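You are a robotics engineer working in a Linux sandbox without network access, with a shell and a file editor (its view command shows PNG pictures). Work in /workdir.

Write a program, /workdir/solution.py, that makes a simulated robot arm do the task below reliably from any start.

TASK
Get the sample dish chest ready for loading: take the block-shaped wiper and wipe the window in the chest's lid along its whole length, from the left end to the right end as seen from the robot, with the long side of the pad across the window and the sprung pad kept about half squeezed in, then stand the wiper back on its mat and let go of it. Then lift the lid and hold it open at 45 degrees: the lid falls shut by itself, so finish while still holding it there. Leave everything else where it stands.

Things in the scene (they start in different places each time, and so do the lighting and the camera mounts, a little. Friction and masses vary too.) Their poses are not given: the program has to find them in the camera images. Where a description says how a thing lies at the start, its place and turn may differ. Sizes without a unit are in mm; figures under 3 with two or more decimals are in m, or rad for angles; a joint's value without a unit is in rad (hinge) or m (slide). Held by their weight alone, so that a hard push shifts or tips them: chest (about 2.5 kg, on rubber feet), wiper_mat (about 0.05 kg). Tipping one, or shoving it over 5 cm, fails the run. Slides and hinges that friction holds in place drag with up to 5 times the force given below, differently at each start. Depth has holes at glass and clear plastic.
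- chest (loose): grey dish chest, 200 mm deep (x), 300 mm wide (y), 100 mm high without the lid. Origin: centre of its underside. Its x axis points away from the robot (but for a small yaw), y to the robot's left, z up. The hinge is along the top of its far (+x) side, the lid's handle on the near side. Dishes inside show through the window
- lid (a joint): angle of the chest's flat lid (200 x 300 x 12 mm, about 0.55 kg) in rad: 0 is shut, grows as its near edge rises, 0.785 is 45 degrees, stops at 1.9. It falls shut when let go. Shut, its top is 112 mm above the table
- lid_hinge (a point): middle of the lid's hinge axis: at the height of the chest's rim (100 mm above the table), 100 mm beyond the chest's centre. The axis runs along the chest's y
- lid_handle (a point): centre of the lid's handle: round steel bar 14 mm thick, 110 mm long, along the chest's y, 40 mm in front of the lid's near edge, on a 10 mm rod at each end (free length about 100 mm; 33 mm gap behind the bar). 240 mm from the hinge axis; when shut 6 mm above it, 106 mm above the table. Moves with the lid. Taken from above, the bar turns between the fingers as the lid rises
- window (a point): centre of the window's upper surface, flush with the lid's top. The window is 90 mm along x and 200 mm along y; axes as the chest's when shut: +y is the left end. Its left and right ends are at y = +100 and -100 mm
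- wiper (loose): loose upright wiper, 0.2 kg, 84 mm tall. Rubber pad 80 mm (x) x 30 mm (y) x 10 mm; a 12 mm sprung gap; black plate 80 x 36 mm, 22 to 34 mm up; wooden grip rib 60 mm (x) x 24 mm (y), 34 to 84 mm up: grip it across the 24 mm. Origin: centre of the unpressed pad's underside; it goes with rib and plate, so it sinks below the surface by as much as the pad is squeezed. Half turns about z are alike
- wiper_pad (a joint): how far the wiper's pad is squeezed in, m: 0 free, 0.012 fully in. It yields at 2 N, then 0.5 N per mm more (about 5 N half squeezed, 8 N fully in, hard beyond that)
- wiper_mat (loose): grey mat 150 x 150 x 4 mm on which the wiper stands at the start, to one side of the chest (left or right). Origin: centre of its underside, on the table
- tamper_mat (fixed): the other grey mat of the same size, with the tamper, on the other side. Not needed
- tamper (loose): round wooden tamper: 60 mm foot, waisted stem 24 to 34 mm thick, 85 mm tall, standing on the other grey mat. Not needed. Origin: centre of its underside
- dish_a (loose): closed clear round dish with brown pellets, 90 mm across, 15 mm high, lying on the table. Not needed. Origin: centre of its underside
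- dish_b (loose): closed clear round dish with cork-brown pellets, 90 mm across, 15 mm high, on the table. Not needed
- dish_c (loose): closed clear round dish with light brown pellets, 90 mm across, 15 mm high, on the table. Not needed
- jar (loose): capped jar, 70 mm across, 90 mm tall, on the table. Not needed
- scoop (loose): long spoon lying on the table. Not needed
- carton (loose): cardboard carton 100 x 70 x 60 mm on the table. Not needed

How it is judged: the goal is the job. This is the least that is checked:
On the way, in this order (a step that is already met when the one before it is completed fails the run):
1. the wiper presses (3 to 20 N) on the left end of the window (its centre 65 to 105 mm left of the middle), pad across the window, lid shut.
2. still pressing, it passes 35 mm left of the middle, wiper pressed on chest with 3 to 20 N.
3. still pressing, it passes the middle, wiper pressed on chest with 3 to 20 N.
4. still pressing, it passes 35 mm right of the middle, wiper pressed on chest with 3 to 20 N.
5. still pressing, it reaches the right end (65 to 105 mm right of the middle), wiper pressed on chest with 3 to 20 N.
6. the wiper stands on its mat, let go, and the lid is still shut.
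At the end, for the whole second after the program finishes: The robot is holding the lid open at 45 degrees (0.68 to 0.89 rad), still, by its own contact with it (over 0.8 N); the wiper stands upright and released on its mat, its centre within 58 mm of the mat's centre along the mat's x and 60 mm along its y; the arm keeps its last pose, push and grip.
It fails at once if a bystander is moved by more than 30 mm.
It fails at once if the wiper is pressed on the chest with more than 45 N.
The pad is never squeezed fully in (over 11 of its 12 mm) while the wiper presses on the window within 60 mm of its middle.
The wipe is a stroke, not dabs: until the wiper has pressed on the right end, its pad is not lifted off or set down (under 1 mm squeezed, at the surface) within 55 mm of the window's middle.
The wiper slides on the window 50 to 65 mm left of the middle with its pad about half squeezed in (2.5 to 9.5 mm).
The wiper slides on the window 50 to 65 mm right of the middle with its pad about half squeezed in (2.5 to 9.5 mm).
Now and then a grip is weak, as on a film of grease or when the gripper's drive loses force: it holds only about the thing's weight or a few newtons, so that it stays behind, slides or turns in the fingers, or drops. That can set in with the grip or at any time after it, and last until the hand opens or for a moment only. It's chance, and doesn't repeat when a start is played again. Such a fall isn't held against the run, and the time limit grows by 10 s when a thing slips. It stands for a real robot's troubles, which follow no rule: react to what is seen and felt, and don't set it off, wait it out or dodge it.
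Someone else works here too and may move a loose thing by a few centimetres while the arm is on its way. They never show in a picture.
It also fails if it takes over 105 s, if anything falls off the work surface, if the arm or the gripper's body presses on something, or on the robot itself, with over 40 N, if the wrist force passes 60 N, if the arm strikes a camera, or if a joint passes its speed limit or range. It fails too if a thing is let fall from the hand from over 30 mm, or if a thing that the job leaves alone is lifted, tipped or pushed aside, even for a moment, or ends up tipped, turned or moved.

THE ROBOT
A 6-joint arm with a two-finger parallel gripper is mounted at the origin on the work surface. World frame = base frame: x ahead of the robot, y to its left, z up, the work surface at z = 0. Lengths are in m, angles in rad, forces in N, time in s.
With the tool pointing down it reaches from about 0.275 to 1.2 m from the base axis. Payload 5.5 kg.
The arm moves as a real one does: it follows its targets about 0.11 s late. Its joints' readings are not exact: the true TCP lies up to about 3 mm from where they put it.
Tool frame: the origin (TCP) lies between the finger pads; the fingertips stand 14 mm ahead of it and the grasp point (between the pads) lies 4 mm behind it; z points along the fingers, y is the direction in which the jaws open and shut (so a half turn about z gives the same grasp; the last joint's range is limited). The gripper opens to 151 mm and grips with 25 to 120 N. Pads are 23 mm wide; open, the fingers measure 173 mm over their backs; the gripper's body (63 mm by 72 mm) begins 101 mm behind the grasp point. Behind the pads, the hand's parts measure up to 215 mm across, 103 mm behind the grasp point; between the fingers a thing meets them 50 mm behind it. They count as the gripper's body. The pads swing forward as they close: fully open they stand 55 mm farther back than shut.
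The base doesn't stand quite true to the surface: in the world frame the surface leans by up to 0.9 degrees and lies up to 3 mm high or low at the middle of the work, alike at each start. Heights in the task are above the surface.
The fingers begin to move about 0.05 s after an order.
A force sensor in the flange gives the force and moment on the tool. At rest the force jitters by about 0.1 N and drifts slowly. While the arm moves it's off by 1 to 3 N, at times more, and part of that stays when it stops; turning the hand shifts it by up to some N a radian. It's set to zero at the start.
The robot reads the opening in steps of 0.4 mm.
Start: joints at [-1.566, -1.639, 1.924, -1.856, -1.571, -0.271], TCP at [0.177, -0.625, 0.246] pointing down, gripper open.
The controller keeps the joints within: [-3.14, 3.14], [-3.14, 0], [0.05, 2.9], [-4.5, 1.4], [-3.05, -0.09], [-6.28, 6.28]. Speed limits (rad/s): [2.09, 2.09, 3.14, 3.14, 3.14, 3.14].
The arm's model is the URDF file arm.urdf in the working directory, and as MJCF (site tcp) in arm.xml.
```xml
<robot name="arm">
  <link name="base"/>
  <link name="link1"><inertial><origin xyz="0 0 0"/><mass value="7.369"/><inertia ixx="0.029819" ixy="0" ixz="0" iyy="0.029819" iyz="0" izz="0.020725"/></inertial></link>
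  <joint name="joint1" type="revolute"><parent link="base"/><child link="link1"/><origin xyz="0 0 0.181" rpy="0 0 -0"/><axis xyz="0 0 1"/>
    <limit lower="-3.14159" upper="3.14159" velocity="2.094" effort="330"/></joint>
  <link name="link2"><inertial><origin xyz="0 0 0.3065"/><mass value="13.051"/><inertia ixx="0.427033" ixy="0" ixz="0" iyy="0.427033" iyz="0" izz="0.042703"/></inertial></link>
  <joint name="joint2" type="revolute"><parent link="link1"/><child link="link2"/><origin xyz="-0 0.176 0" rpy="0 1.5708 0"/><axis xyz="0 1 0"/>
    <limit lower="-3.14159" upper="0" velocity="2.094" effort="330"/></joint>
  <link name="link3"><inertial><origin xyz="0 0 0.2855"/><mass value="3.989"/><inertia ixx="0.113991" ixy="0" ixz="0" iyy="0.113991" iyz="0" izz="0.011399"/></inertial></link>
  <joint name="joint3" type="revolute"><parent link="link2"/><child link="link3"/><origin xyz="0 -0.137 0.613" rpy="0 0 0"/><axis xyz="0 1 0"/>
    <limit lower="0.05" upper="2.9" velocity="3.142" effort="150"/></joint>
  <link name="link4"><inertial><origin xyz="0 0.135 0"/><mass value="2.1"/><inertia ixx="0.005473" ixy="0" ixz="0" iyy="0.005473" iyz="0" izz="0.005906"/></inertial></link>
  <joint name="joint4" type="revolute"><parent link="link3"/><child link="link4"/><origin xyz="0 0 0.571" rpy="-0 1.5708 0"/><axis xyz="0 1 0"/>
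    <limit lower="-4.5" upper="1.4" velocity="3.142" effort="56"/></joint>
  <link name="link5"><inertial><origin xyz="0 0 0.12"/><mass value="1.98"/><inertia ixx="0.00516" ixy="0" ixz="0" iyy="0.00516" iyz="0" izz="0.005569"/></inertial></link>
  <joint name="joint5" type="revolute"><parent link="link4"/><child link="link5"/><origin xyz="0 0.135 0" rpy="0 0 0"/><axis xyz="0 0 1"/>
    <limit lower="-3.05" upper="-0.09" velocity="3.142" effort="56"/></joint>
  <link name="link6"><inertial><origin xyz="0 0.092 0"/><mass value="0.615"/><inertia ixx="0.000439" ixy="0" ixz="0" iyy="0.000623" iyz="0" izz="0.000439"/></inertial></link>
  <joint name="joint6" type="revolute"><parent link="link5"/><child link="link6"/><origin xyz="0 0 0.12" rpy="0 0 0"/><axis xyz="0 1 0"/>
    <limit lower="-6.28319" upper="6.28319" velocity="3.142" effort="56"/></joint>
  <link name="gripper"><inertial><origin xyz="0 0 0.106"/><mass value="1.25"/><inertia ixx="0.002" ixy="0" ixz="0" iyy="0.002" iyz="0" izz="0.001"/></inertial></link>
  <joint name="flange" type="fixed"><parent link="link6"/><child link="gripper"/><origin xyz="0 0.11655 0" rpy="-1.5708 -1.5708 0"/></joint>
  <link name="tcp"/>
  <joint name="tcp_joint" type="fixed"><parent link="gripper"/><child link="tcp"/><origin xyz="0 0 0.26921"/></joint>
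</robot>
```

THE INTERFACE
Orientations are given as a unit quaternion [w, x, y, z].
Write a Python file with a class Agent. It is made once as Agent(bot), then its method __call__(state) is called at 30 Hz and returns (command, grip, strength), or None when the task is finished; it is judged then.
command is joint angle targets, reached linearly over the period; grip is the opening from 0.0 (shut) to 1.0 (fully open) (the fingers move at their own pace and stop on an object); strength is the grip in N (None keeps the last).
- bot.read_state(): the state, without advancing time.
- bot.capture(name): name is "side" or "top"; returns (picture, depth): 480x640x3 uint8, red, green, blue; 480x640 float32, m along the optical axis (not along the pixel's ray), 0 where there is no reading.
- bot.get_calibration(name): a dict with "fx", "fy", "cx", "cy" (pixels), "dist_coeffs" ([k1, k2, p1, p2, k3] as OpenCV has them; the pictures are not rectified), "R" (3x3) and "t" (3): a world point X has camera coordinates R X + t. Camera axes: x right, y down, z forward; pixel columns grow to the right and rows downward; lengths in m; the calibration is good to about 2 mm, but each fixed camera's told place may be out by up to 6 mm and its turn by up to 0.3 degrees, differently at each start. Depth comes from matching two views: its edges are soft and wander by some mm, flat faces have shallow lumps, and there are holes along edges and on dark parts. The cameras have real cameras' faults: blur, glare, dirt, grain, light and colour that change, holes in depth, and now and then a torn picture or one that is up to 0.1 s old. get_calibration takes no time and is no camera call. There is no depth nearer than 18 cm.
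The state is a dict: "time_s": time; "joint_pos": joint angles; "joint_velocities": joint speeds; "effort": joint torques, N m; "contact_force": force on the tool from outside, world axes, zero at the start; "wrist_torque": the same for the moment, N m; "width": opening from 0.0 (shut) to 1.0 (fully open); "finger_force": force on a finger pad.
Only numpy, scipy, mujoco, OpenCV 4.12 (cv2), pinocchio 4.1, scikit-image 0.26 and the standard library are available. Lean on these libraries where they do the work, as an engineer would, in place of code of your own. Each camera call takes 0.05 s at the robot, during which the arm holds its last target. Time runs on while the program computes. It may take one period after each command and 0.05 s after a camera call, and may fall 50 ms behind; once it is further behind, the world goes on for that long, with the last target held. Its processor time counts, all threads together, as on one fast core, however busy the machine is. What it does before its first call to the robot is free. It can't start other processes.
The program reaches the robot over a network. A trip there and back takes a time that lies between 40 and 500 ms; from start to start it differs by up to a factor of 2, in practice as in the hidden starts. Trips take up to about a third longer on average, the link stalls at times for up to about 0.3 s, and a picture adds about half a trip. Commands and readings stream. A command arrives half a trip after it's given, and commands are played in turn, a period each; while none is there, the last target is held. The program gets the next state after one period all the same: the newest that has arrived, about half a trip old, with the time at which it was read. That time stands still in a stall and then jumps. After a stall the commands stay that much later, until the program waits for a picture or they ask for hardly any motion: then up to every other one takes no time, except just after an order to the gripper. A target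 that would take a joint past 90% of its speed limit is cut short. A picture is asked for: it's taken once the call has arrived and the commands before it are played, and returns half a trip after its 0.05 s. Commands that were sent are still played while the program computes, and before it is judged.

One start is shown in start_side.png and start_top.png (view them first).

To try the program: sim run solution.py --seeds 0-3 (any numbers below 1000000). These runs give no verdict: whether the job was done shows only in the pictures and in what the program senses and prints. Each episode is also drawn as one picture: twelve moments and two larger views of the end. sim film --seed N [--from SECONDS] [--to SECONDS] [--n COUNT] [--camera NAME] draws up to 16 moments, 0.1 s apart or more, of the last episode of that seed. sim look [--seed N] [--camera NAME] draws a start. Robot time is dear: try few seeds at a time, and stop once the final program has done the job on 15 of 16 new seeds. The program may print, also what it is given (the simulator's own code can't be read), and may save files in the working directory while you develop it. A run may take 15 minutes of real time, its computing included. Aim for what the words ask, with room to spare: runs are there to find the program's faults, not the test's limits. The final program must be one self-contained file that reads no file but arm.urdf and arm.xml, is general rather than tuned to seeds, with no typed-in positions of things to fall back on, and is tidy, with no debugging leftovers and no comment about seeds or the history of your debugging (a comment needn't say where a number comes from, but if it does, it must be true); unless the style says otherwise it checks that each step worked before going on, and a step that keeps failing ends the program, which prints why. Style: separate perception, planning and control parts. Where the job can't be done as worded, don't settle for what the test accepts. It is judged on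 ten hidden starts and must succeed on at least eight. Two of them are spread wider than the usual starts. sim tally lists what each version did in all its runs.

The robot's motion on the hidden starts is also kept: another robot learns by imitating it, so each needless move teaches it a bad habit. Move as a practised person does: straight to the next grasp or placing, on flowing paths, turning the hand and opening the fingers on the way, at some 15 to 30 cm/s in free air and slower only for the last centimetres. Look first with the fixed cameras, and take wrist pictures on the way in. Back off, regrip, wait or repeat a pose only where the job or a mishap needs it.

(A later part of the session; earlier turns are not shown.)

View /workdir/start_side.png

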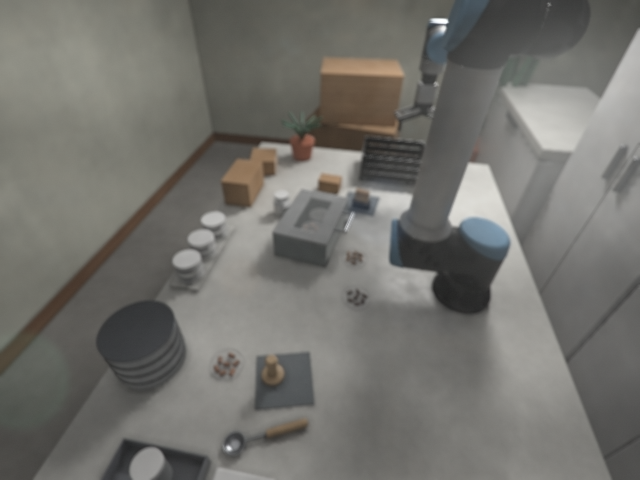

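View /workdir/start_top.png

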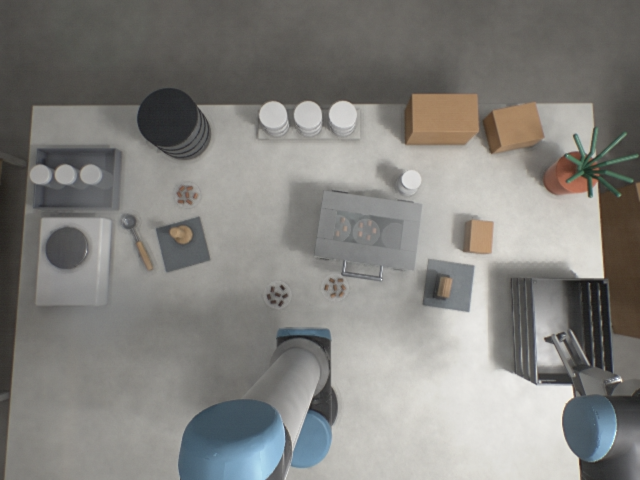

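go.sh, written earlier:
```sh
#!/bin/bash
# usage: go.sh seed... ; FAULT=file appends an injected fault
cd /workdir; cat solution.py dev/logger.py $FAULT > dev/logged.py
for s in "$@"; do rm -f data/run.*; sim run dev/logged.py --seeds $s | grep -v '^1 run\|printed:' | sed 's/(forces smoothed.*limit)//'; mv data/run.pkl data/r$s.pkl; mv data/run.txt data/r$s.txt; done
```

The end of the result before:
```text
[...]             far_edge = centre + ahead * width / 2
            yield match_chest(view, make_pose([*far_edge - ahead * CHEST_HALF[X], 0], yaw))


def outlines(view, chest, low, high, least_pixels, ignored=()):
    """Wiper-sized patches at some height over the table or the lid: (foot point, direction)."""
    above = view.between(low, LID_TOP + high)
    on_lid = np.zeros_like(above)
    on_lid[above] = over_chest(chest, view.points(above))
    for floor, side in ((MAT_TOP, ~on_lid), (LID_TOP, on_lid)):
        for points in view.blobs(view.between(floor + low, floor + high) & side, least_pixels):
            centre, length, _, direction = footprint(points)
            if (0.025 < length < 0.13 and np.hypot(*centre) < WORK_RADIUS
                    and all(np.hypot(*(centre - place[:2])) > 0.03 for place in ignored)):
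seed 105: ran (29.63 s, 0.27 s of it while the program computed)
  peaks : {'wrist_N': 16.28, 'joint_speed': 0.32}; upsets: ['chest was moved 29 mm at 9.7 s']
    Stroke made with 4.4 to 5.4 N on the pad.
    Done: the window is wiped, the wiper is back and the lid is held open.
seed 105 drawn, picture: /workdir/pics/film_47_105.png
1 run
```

```bash
cd /workdir; md5sum solution.py; sim run solution.py --seeds 200-207 | sed 's/(forces smoothed.*limit)//' | grep -v printed:
```

```text
0486e270f6ea99f12c97107d62fd6924  solution.py
seed 200: ran (28.36 s, 0.19 s of it while the program computed)
  peaks : {'wrist_N': 17.51, 'joint_speed': 0.37}
    Stroke made with 3.9 to 4.6 N on the pad.
    Done: the window is wiped, the wiper is back and the lid is held open.
seed 201: ran (27.22 s, 0.23 s of it while the program computed)
  peaks : {'wrist_N': 14.86, 'joint_speed': 0.37}
    Stroke made with 4.8 to 5.6 N on the pad.
    Done: the window is wiped, the wiper is back and the lid is held open.
seed 202: ran (33.03 s, 0.59 s of it while the program computed)
  peaks : {'wrist_N': 16.77, 'joint_speed': 0.39}
    At 10.2 s the wiper came loose in the fingers.
    Stroke made with 4.2 to 5.0 N on the pad.
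    Done: the window is wiped, the wiper is back and the lid is held open.
seed 203: ran (30.17 s, 0.36 s of it while the program computed)
  peaks : {'wrist_N': 16.97, 'joint_speed': 0.37}; upsets: ['chest was moved 23 mm at 12.3 s']
    Stroke made with 4.4 to 5.1 N on the pad.
    Done: the window is wiped, the wiper is back and the lid is held open.
seed 204: ran (28.98 s, 0.17 s of it while the program computed)
  peaks : {'wrist_N': 14.42, 'joint_speed': 0.37}
    Stroke made with 4.7 to 5.4 N on the pad.
    Done: the window is wiped, the wiper is back and the lid is held open.
seed 205: ran (27.42 s, 0.32 s of it while the program computed)
  peaks : {'wrist_N': 12.76, 'joint_speed': 0.38}; upsets: ['chest was moved 21 mm at 10.0 s']
    Stroke made with 4.7 to 5.3 N on the pad.
    Done: the window is wiped, the wiper is back and the lid is held open.
seed 206: ran (24.25 s, 0.23 s of it while the program computed)
  peaks : {'wrist_N': 14.06, 'joint_speed': 0.45}
    Stroke made with 4.6 to 5.0 N on the pad.
    Done: the window is wiped, the wiper is back and the lid is held open.
seed 207: ran (25.91 s, 0.28 s of it while the program computed)
  peaks : {'wrist_N': 17.18, 'joint_speed': 0.39}; upsets: ['chest was moved 16 mm at 7.2 s']
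    Stroke made with 4.8 to 5.6 N on the pad.
    Done: the window is wiped, the wiper is back and the lid is held open.
seed 200 drawn, picture: /workdir/pics/film_55_200.png
seed 201 drawn, picture: /workdir/pics/film_55_201.png
seed 202 drawn, picture: /workdir/pics/film_55_202.png
seed 203 drawn, picture: /workdir/pics/film_55_203.png
seed 204 drawn, picture: /workdir/pics/film_55_204.png
seed 205 drawn, picture: /workdir/pics/film_55_205.png
seed 206 drawn, picture: /workdir/pics/film_55_206.png
seed 207 drawn, picture: /workdir/pics/film_55_207.png
8 run
```

```bash
cd /workdir; p=$(sim film --seed 202 --from 5.5 --to 11 --n 12 | awk '{print $2}'); python - <<E
import cv2,numpy as np
I=cv2.imread('$p'); h,w=I.shape[0]//3,I.shape[1]//4
cv2.imwrite('pics/z.png',np.vstack([np.hstack([cv2.resize(I[r*h+55:r*h+145,c*w+100:c*w+200],None,fx=4,fy=4,interpolation=2) for c in range(4)]) for r in range(3)]))
E
dev/go.sh 202; cat data/r202.txt
```

View /workdir/pics/z.png

```text
seed 202: ran (26.33 s, 0.64 s of it while the program computed)
  peaks : {'wrist_N': 17.76, 'joint_speed': 0.39}
    Stroke made with 4.8 to 5.4 N on the pad.
    Done: the window is wiped, the wiper is back and the lid is held open.
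    AUDIT lid 0.785 wiper True True [2.5 2.5] stroke y [ 97.  -95.8] z [164.7 164.8] Fz [2.7 3.3 4.1] endF [-7.9  0.3  3.2] pics 7
seed 202 drawn, picture: /workdir/pics/film_56_202.png
0.3  top
0.7  side
  best ['0.99'] [615.6  38.    0.    0.    0.    4.5]
  best ['0.99'] [616.9  43.4   0.    0.    0.    4.1]
  best ['0.97', '0.70', '0.58'] [ 435.4 -272.1    4.     0.     0.    13.9]
  match_mat ('0.73', ([ 432.4, -278.1,    4. ,    0. ,    0. ,   12. ])) (0.06s)
3.8 take_wiper/move side
  sighting_error [1.6 3.4 0. ] (0.00s)
  best ['1.00'] [614.9  37.    0.    0.    0.    4. ]
  best ['0.96'] [ 436.5 -275.9    4.     0.     0.    22.1]
8.4 wipe/carry_over/move side
  sighting_error [ 0.3 -0.7  0. ] (0.00s)
  best ['0.96'] [614.7  37.5   0.    0.    0.    4.4]
  best ['0.97'] [607.8 132.8 150.6  -0.   -0.6   4. ]
  held_wiper [ -0.4   0.  -59.4  -0.   -0.6   0. ] (0.01s)
  find_contact ((170.5), (-1.78)) (0.00s)
10.2 wipe/press/settle side
  sighting_error [-0.4  0.1  0. ] (0.00s)
  best ['0.95'] [615.   36.6   0.    0.    0.    4. ]
15.4 return_wiper/carry_over/move side
  sighting_error [-0.9  3.   0. ] (0.00s)
  best ['0.99'] [615.8  34.3   0.    0.    0.    4. ]
  best ['0.94'] [ 432.9 -282.7   42.2   -0.     5.9  -42.8]
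  held_wiper [  2.7  -0.  -59.8   0.    5.9  -0. ] (0.02s)
  match_mat ('0.60', ([ 431.8, -280.9,    4. ,    0. ,    0. ,   12. ])) (0.06s)
  find_contact ((62.6), (-1.48)) (0.00s)
19.9 open_lid side
  sighting_error [ 1.5 -0.   0. ] (0.00s)
  best ['1.00'] [614.8  34.6   0.    0.    0.    4.3]
  best ['0.95'] [ 431.6 -279.     4.     0.     0.   -49.2]
24.2 audit top
24.6 audit side
  best ['0.95', '0.95', '0.69'] [ 432.2 -283.9    4.     0.     0.   132.7]
  match_mat ('0.64', ([ 430.3, -286.9,    4. ,    0. ,    0. ,   12. ])) (0.06s)
```

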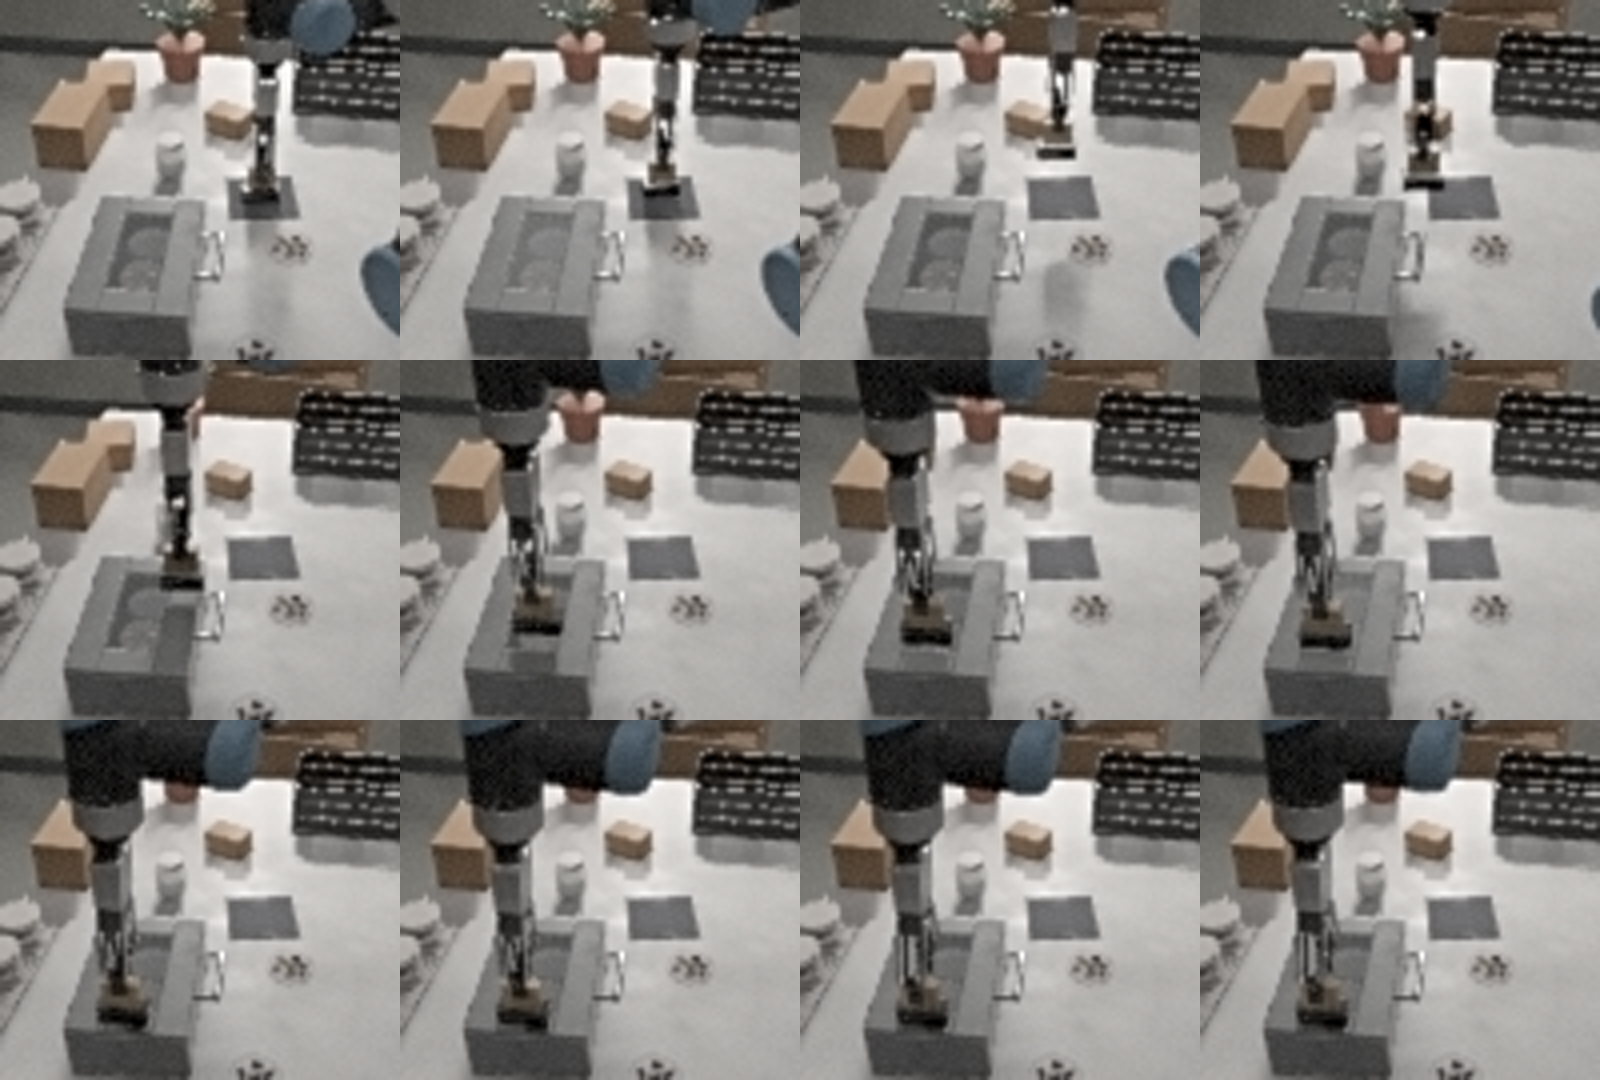

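```bash
cd /workdir; sim run solution.py --seeds 208-215 | sed 's/(forces smoothed.*limit)//' | grep -v 'printed:\|drawn'; python - <<'E'
import cv2,glob,numpy as np
for k,R in enumerate((range(200,208),range(208,216))):
    ims=[cv2.putText(cv2.resize(cv2.imread(sorted(glob.glob(f'pics/film_*_{s}.png'))[0])[675:],None,fx=.8,fy=.8,interpolation=3),str(s),(400,30),0,1,(0,255,255),2) for s in R]
    cv2.imwrite(f'pics/end{k}.png',np.vstack([np.hstack(ims[i:i+2]) for i in range(0,8,2)]))
E
```

View /workdir/pics/end0.png

View /workdir/pics/end1.png

```text
seed 208: ran (33.03 s, 0.54 s of it while the program computed)
  peaks : {'wrist_N': 10.47, 'joint_speed': 0.42}
    At 9.9 s the wiper came loose in the fingers.
    Stroke made with 4.5 to 5.0 N on the pad.
    Done: the window is wiped, the wiper is back and the lid is held open.
seed 209: ran (27.94 s, 0.21 s of it while the program computed)
  peaks : {'wrist_N': 16.49, 'joint_speed': 0.4}
    Stroke made with 4.1 to 4.8 N on the pad.
    Done: the window is wiped, the wiper is back and the lid is held open.
seed 210: ran (25.87 s, 0.45 s of it while the program computed)
  peaks : {'wrist_N': 26.18, 'joint_speed': 0.47}; upsets: ['chest was moved 23 mm at 7.2 s']
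    Stroke made with 5.1 to 5.7 N on the pad.
    Done: the window is wiped, the wiper is back and the lid is held open.
seed 211: ran (29.39 s, 0.33 s of it while the program computed)
  peaks : {'wrist_N': 19.35, 'joint_speed': 0.37}; upsets: ['chest was moved 22 mm at 10.9 s']
    Stroke made with 4.4 to 5.4 N on the pad.
    Done: the window is wiped, the wiper is back and the lid is held open.
seed 212: ran (24.11 s, 0.17 s of it while the program computed)
  peaks : {'wrist_N': 12.28, 'joint_speed': 0.48}
    Stroke made with 4.9 to 5.5 N on the pad.
    Done: the window is wiped, the wiper is back and the lid is held open.
seed 213: ran (27.97 s, 0.24 s of it while the program computed)
  peaks : {'wrist_N': 16.91, 'joint_speed': 0.54}
    Stroke made with 4.4 to 5.2 N on the pad.
    Done: the window is wiped, the wiper is back and the lid is held open.
seed 214: ran (25.42 s, 0.3 s of it while the program computed)
  peaks : {'wrist_N': 17.02, 'joint_speed': 0.48}; upsets: ['chest was moved 24 mm at 7.2 s']
    Stroke made with 4.2 to 4.8 N on the pad.
    Done: the window is wiped, the wiper is back and the lid is held open.
seed 215: ran (27.09 s, 0.19 s of it while the program computed)
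  peaks : {'wrist_N': 15.08, 'joint_speed': 0.41}; upsets: ['chest was moved 25 mm at 9.0 s']
    Stroke made with 4.6 to 5.0 N on the pad.
    Done: the window is wiped, the wiper is back and the lid is held open.
8 run
```

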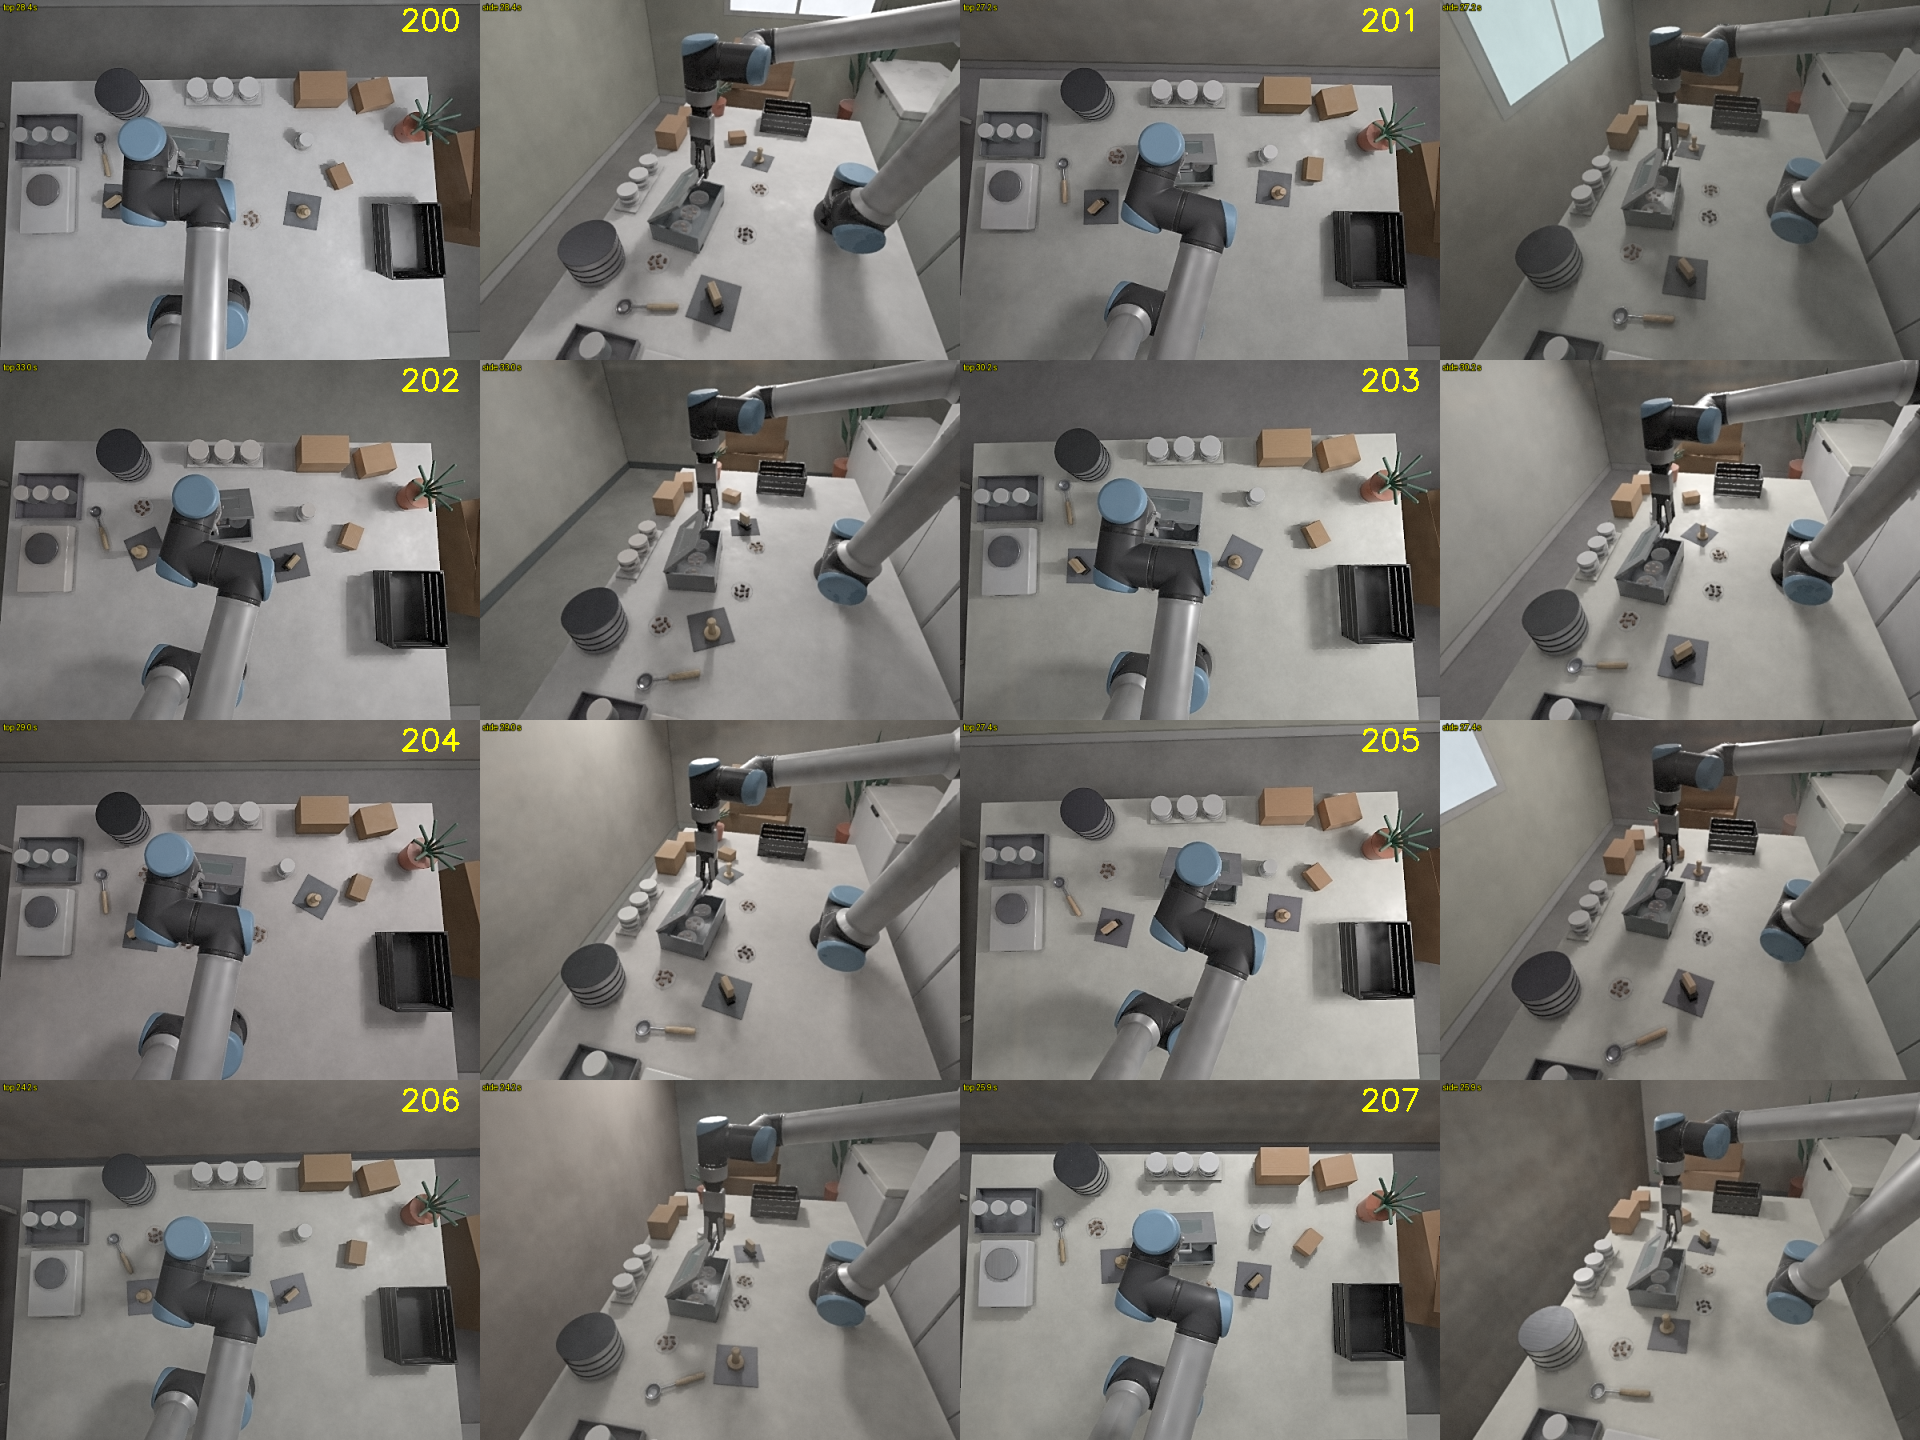

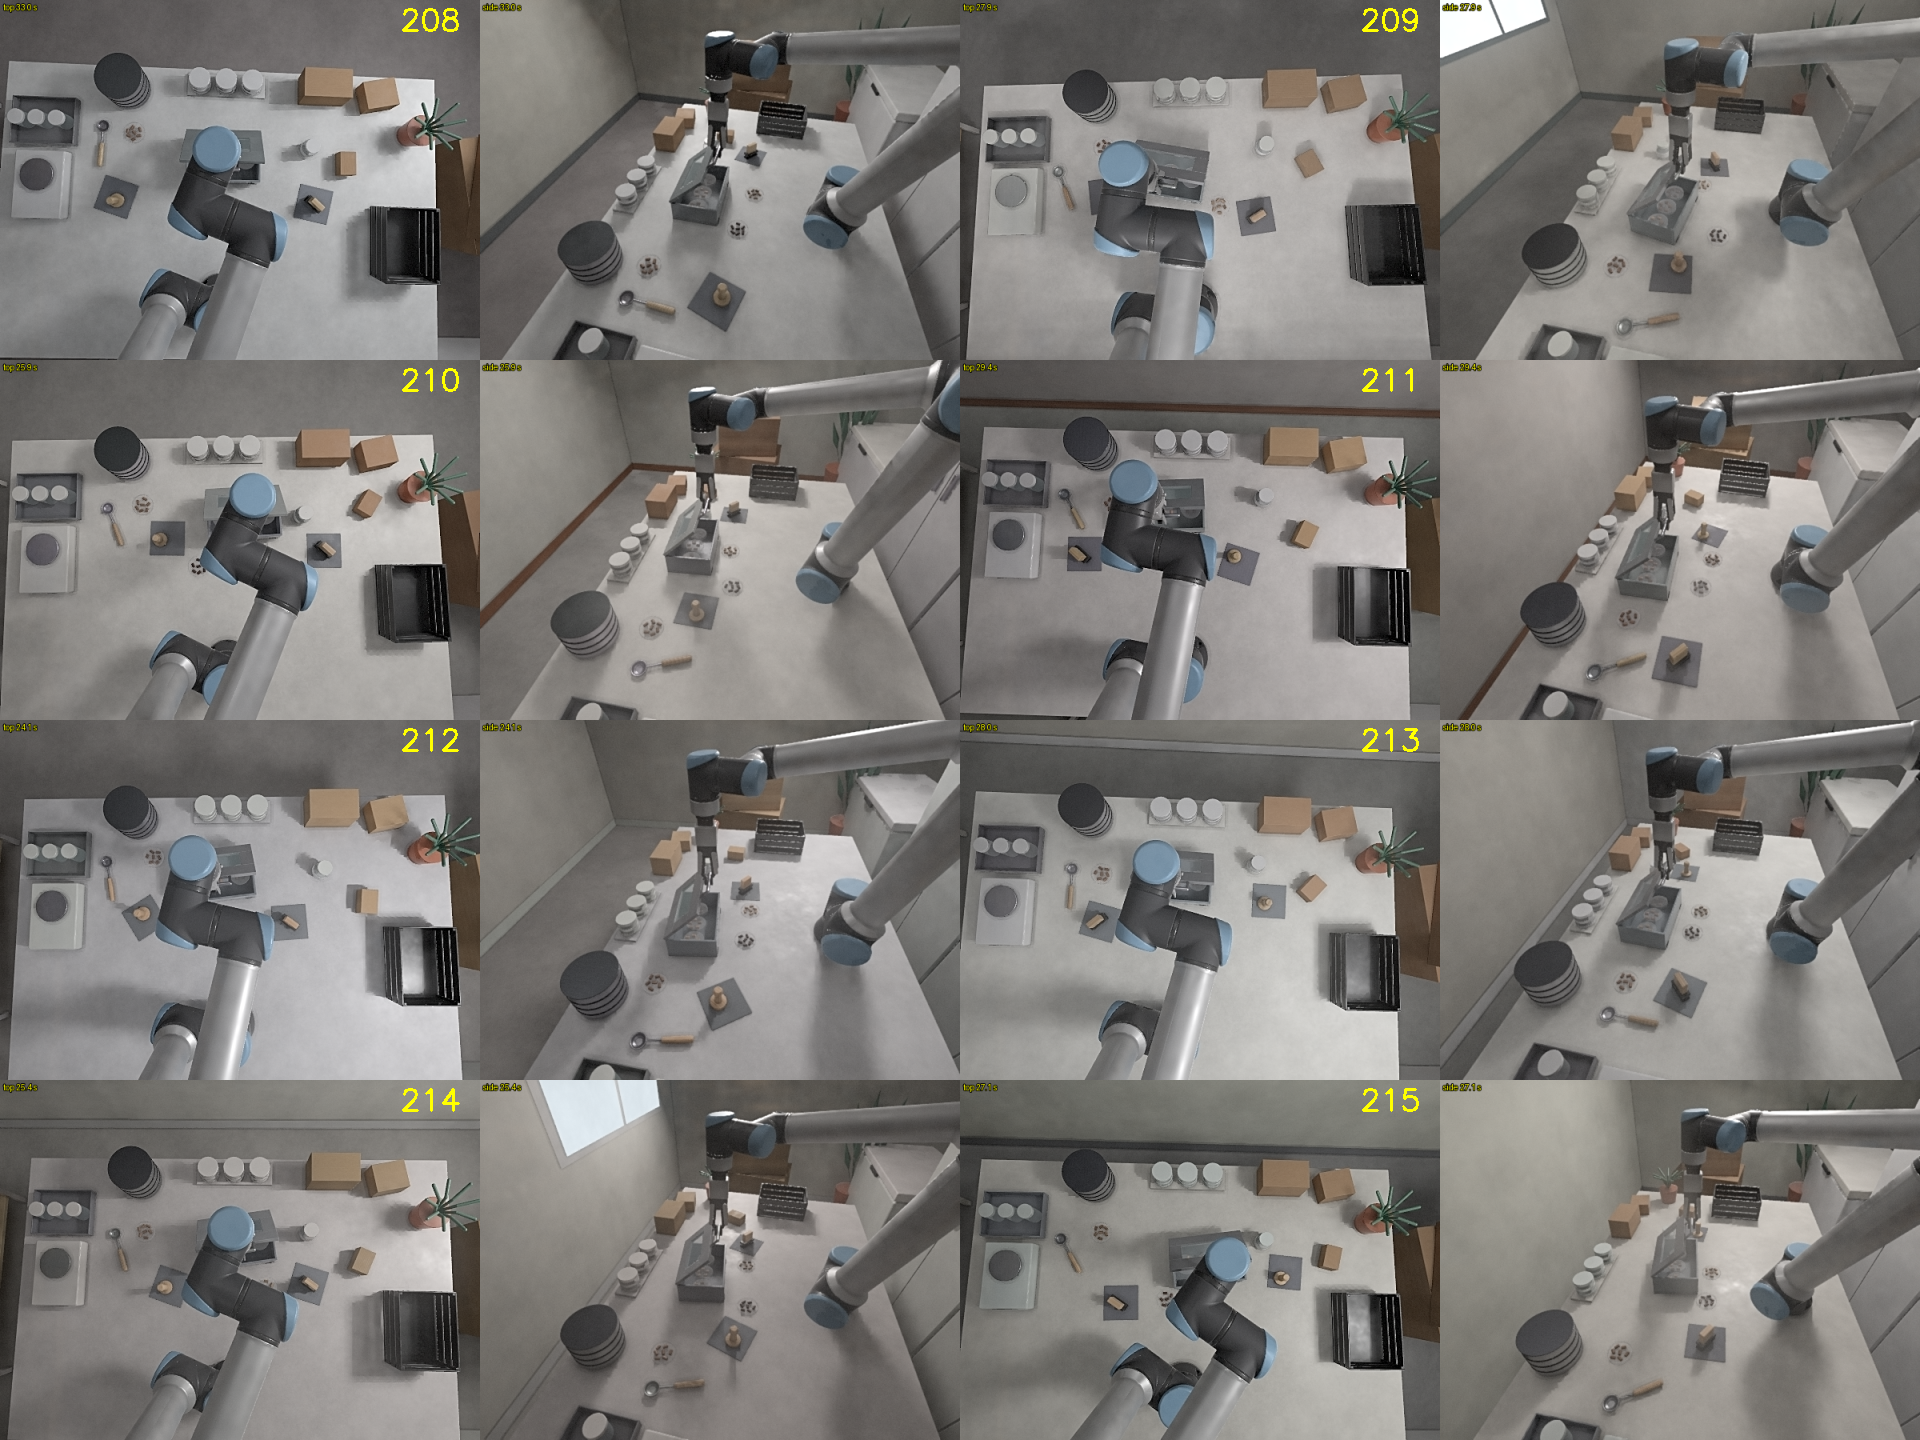

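```bash
cd /workdir; p=$(sim film --seed 208 --from 5 --to 10.5 --n 12 | awk '{print $2}'); python - <<E
import cv2,numpy as np
I=cv2.imread('$p'); h,w=I.shape[0]//3,I.shape[1]//4
cv2.imwrite('pics/z.png',np.vstack([np.hstack([cv2.resize(I[r*h+55:r*h+145,c*w+100:c*w+200],None,fx=4,fy=4,interpolation=2) for c in range(4)]) for r in range(3)]))
E
md5sum solution.py; grep -n -i 'seed\|debug\|pickle\|open(' solution.py; sim tally | tail -25
```

View /workdir/pics/z.png

```text
0486e270f6ea99f12c97107d62fd6924  solution.py
versions 1-6: 31 runs
version 7, dev/logged.py: 1 runs, on seeds 14; peak wrist force 3 N, highest fall 130 mm, largest shift of a thing to be left alone 0 mm
version 8, dev/logged.py: 1 runs, on seeds 14; peak wrist force 5 N, highest fall 118 mm, largest shift of a thing to be left alone 0 mm
version 9, dev/logged.py: 1 runs, on seeds 14; peak wrist force 16 N, highest fall 118 mm, largest shift of a thing to be left alone 0 mm
version 10, dev/logged.py: 1 runs, on seeds 12; peak wrist force 5 N, highest fall 132 mm, largest shift of a thing to be left alone 0 mm
version 11, dev/logged.py: 1 runs, on seeds 12; peak wrist force 5 N, highest fall 116 mm, largest shift of a thing to be left alone 0 mm
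version 12, dev/logged.py: 1 runs, on seeds 12; peak wrist force 16 N, highest fall 116 mm, largest shift of a thing to be left alone 0 mm
version 13, dev/logged.py: 1 runs, on seeds 13; peak wrist force 14 N, highest fall 0 mm, largest shift of a thing to be left alone 0 mm
version 14, dev/logged.py: 1 runs, on seeds 15; peak wrist force 17 N, highest fall 0 mm, largest shift of a thing to be left alone 0 mm
version 15, solution.py: 6 runs, on seeds 100-105; peak wrist force 24 N, highest fall 1 mm, largest shift of a thing to be left alone 0 mm
version 16, dev/logged.py: 1 runs, on seeds 105; peak wrist force 10 N, highest fall 1 mm, largest shift of a thing to be left alone 0 mm
version 17, solution.py as it stands: 17 runs, on seeds 105,200-215; peak wrist force 26 N, highest fall 1 mm, largest shift of a thing to be left alone 0 mm
version 18, dev/logged.py: 1 runs, on seeds 202; peak wrist force 18 N, highest fall 0 mm, largest shift of a thing to be left alone 0 mm
```

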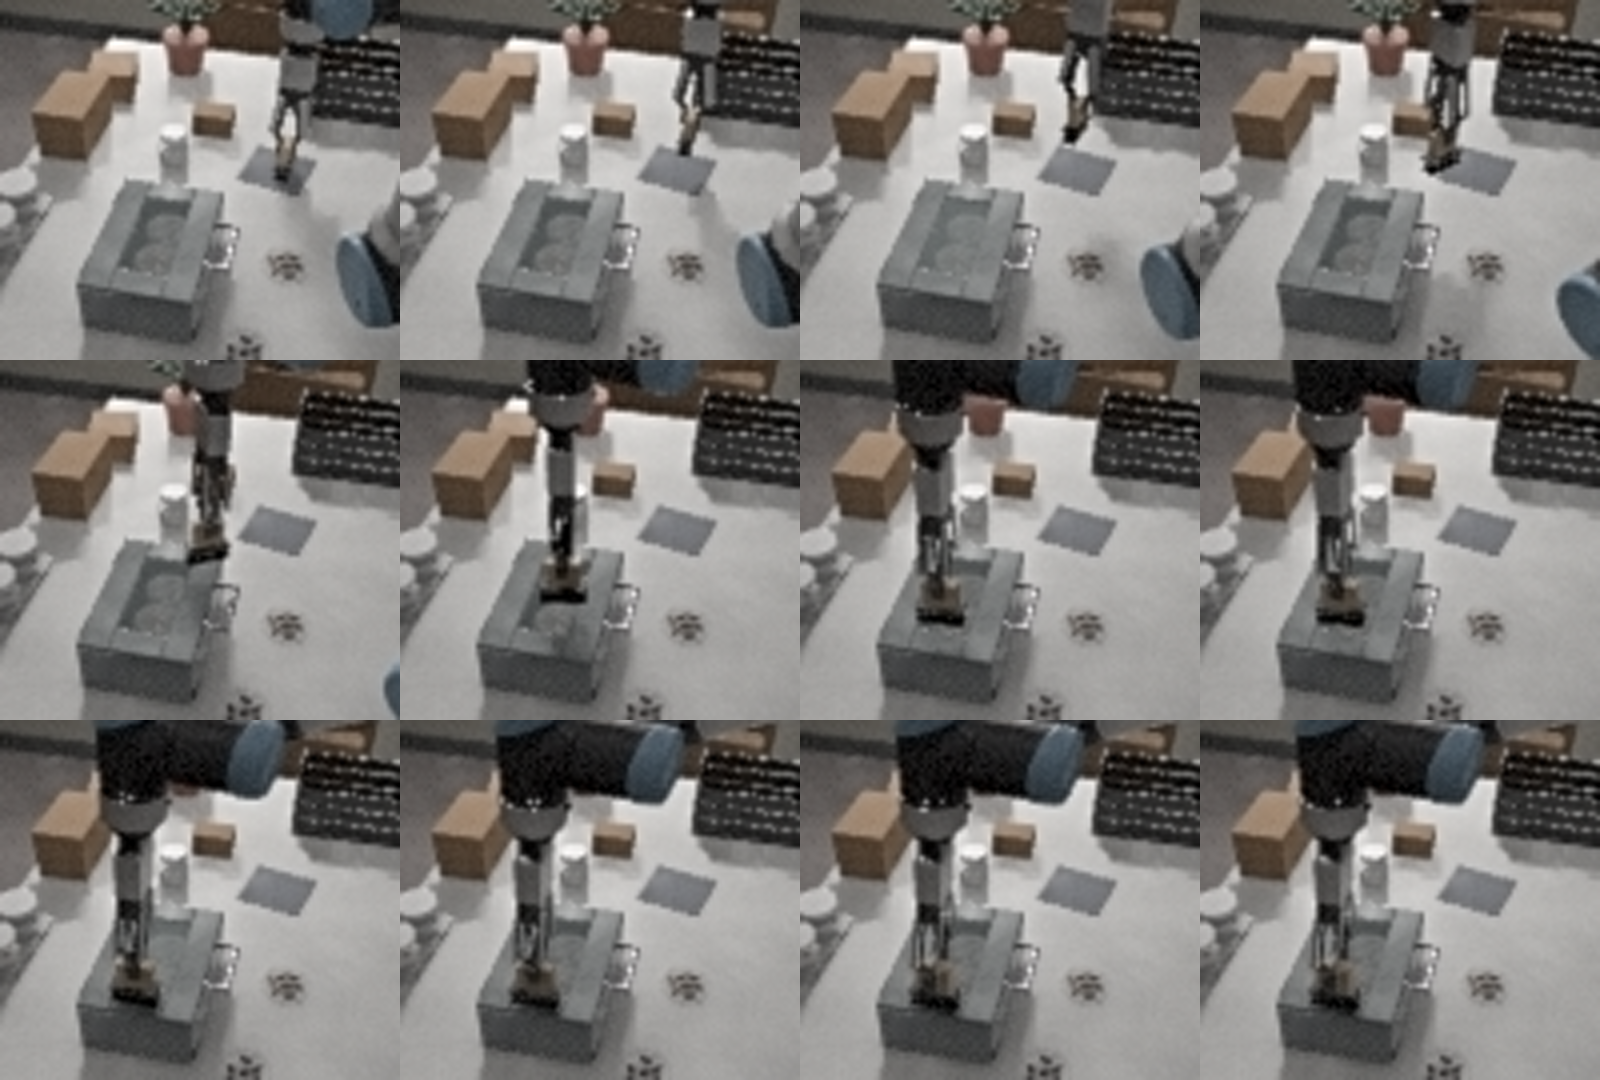

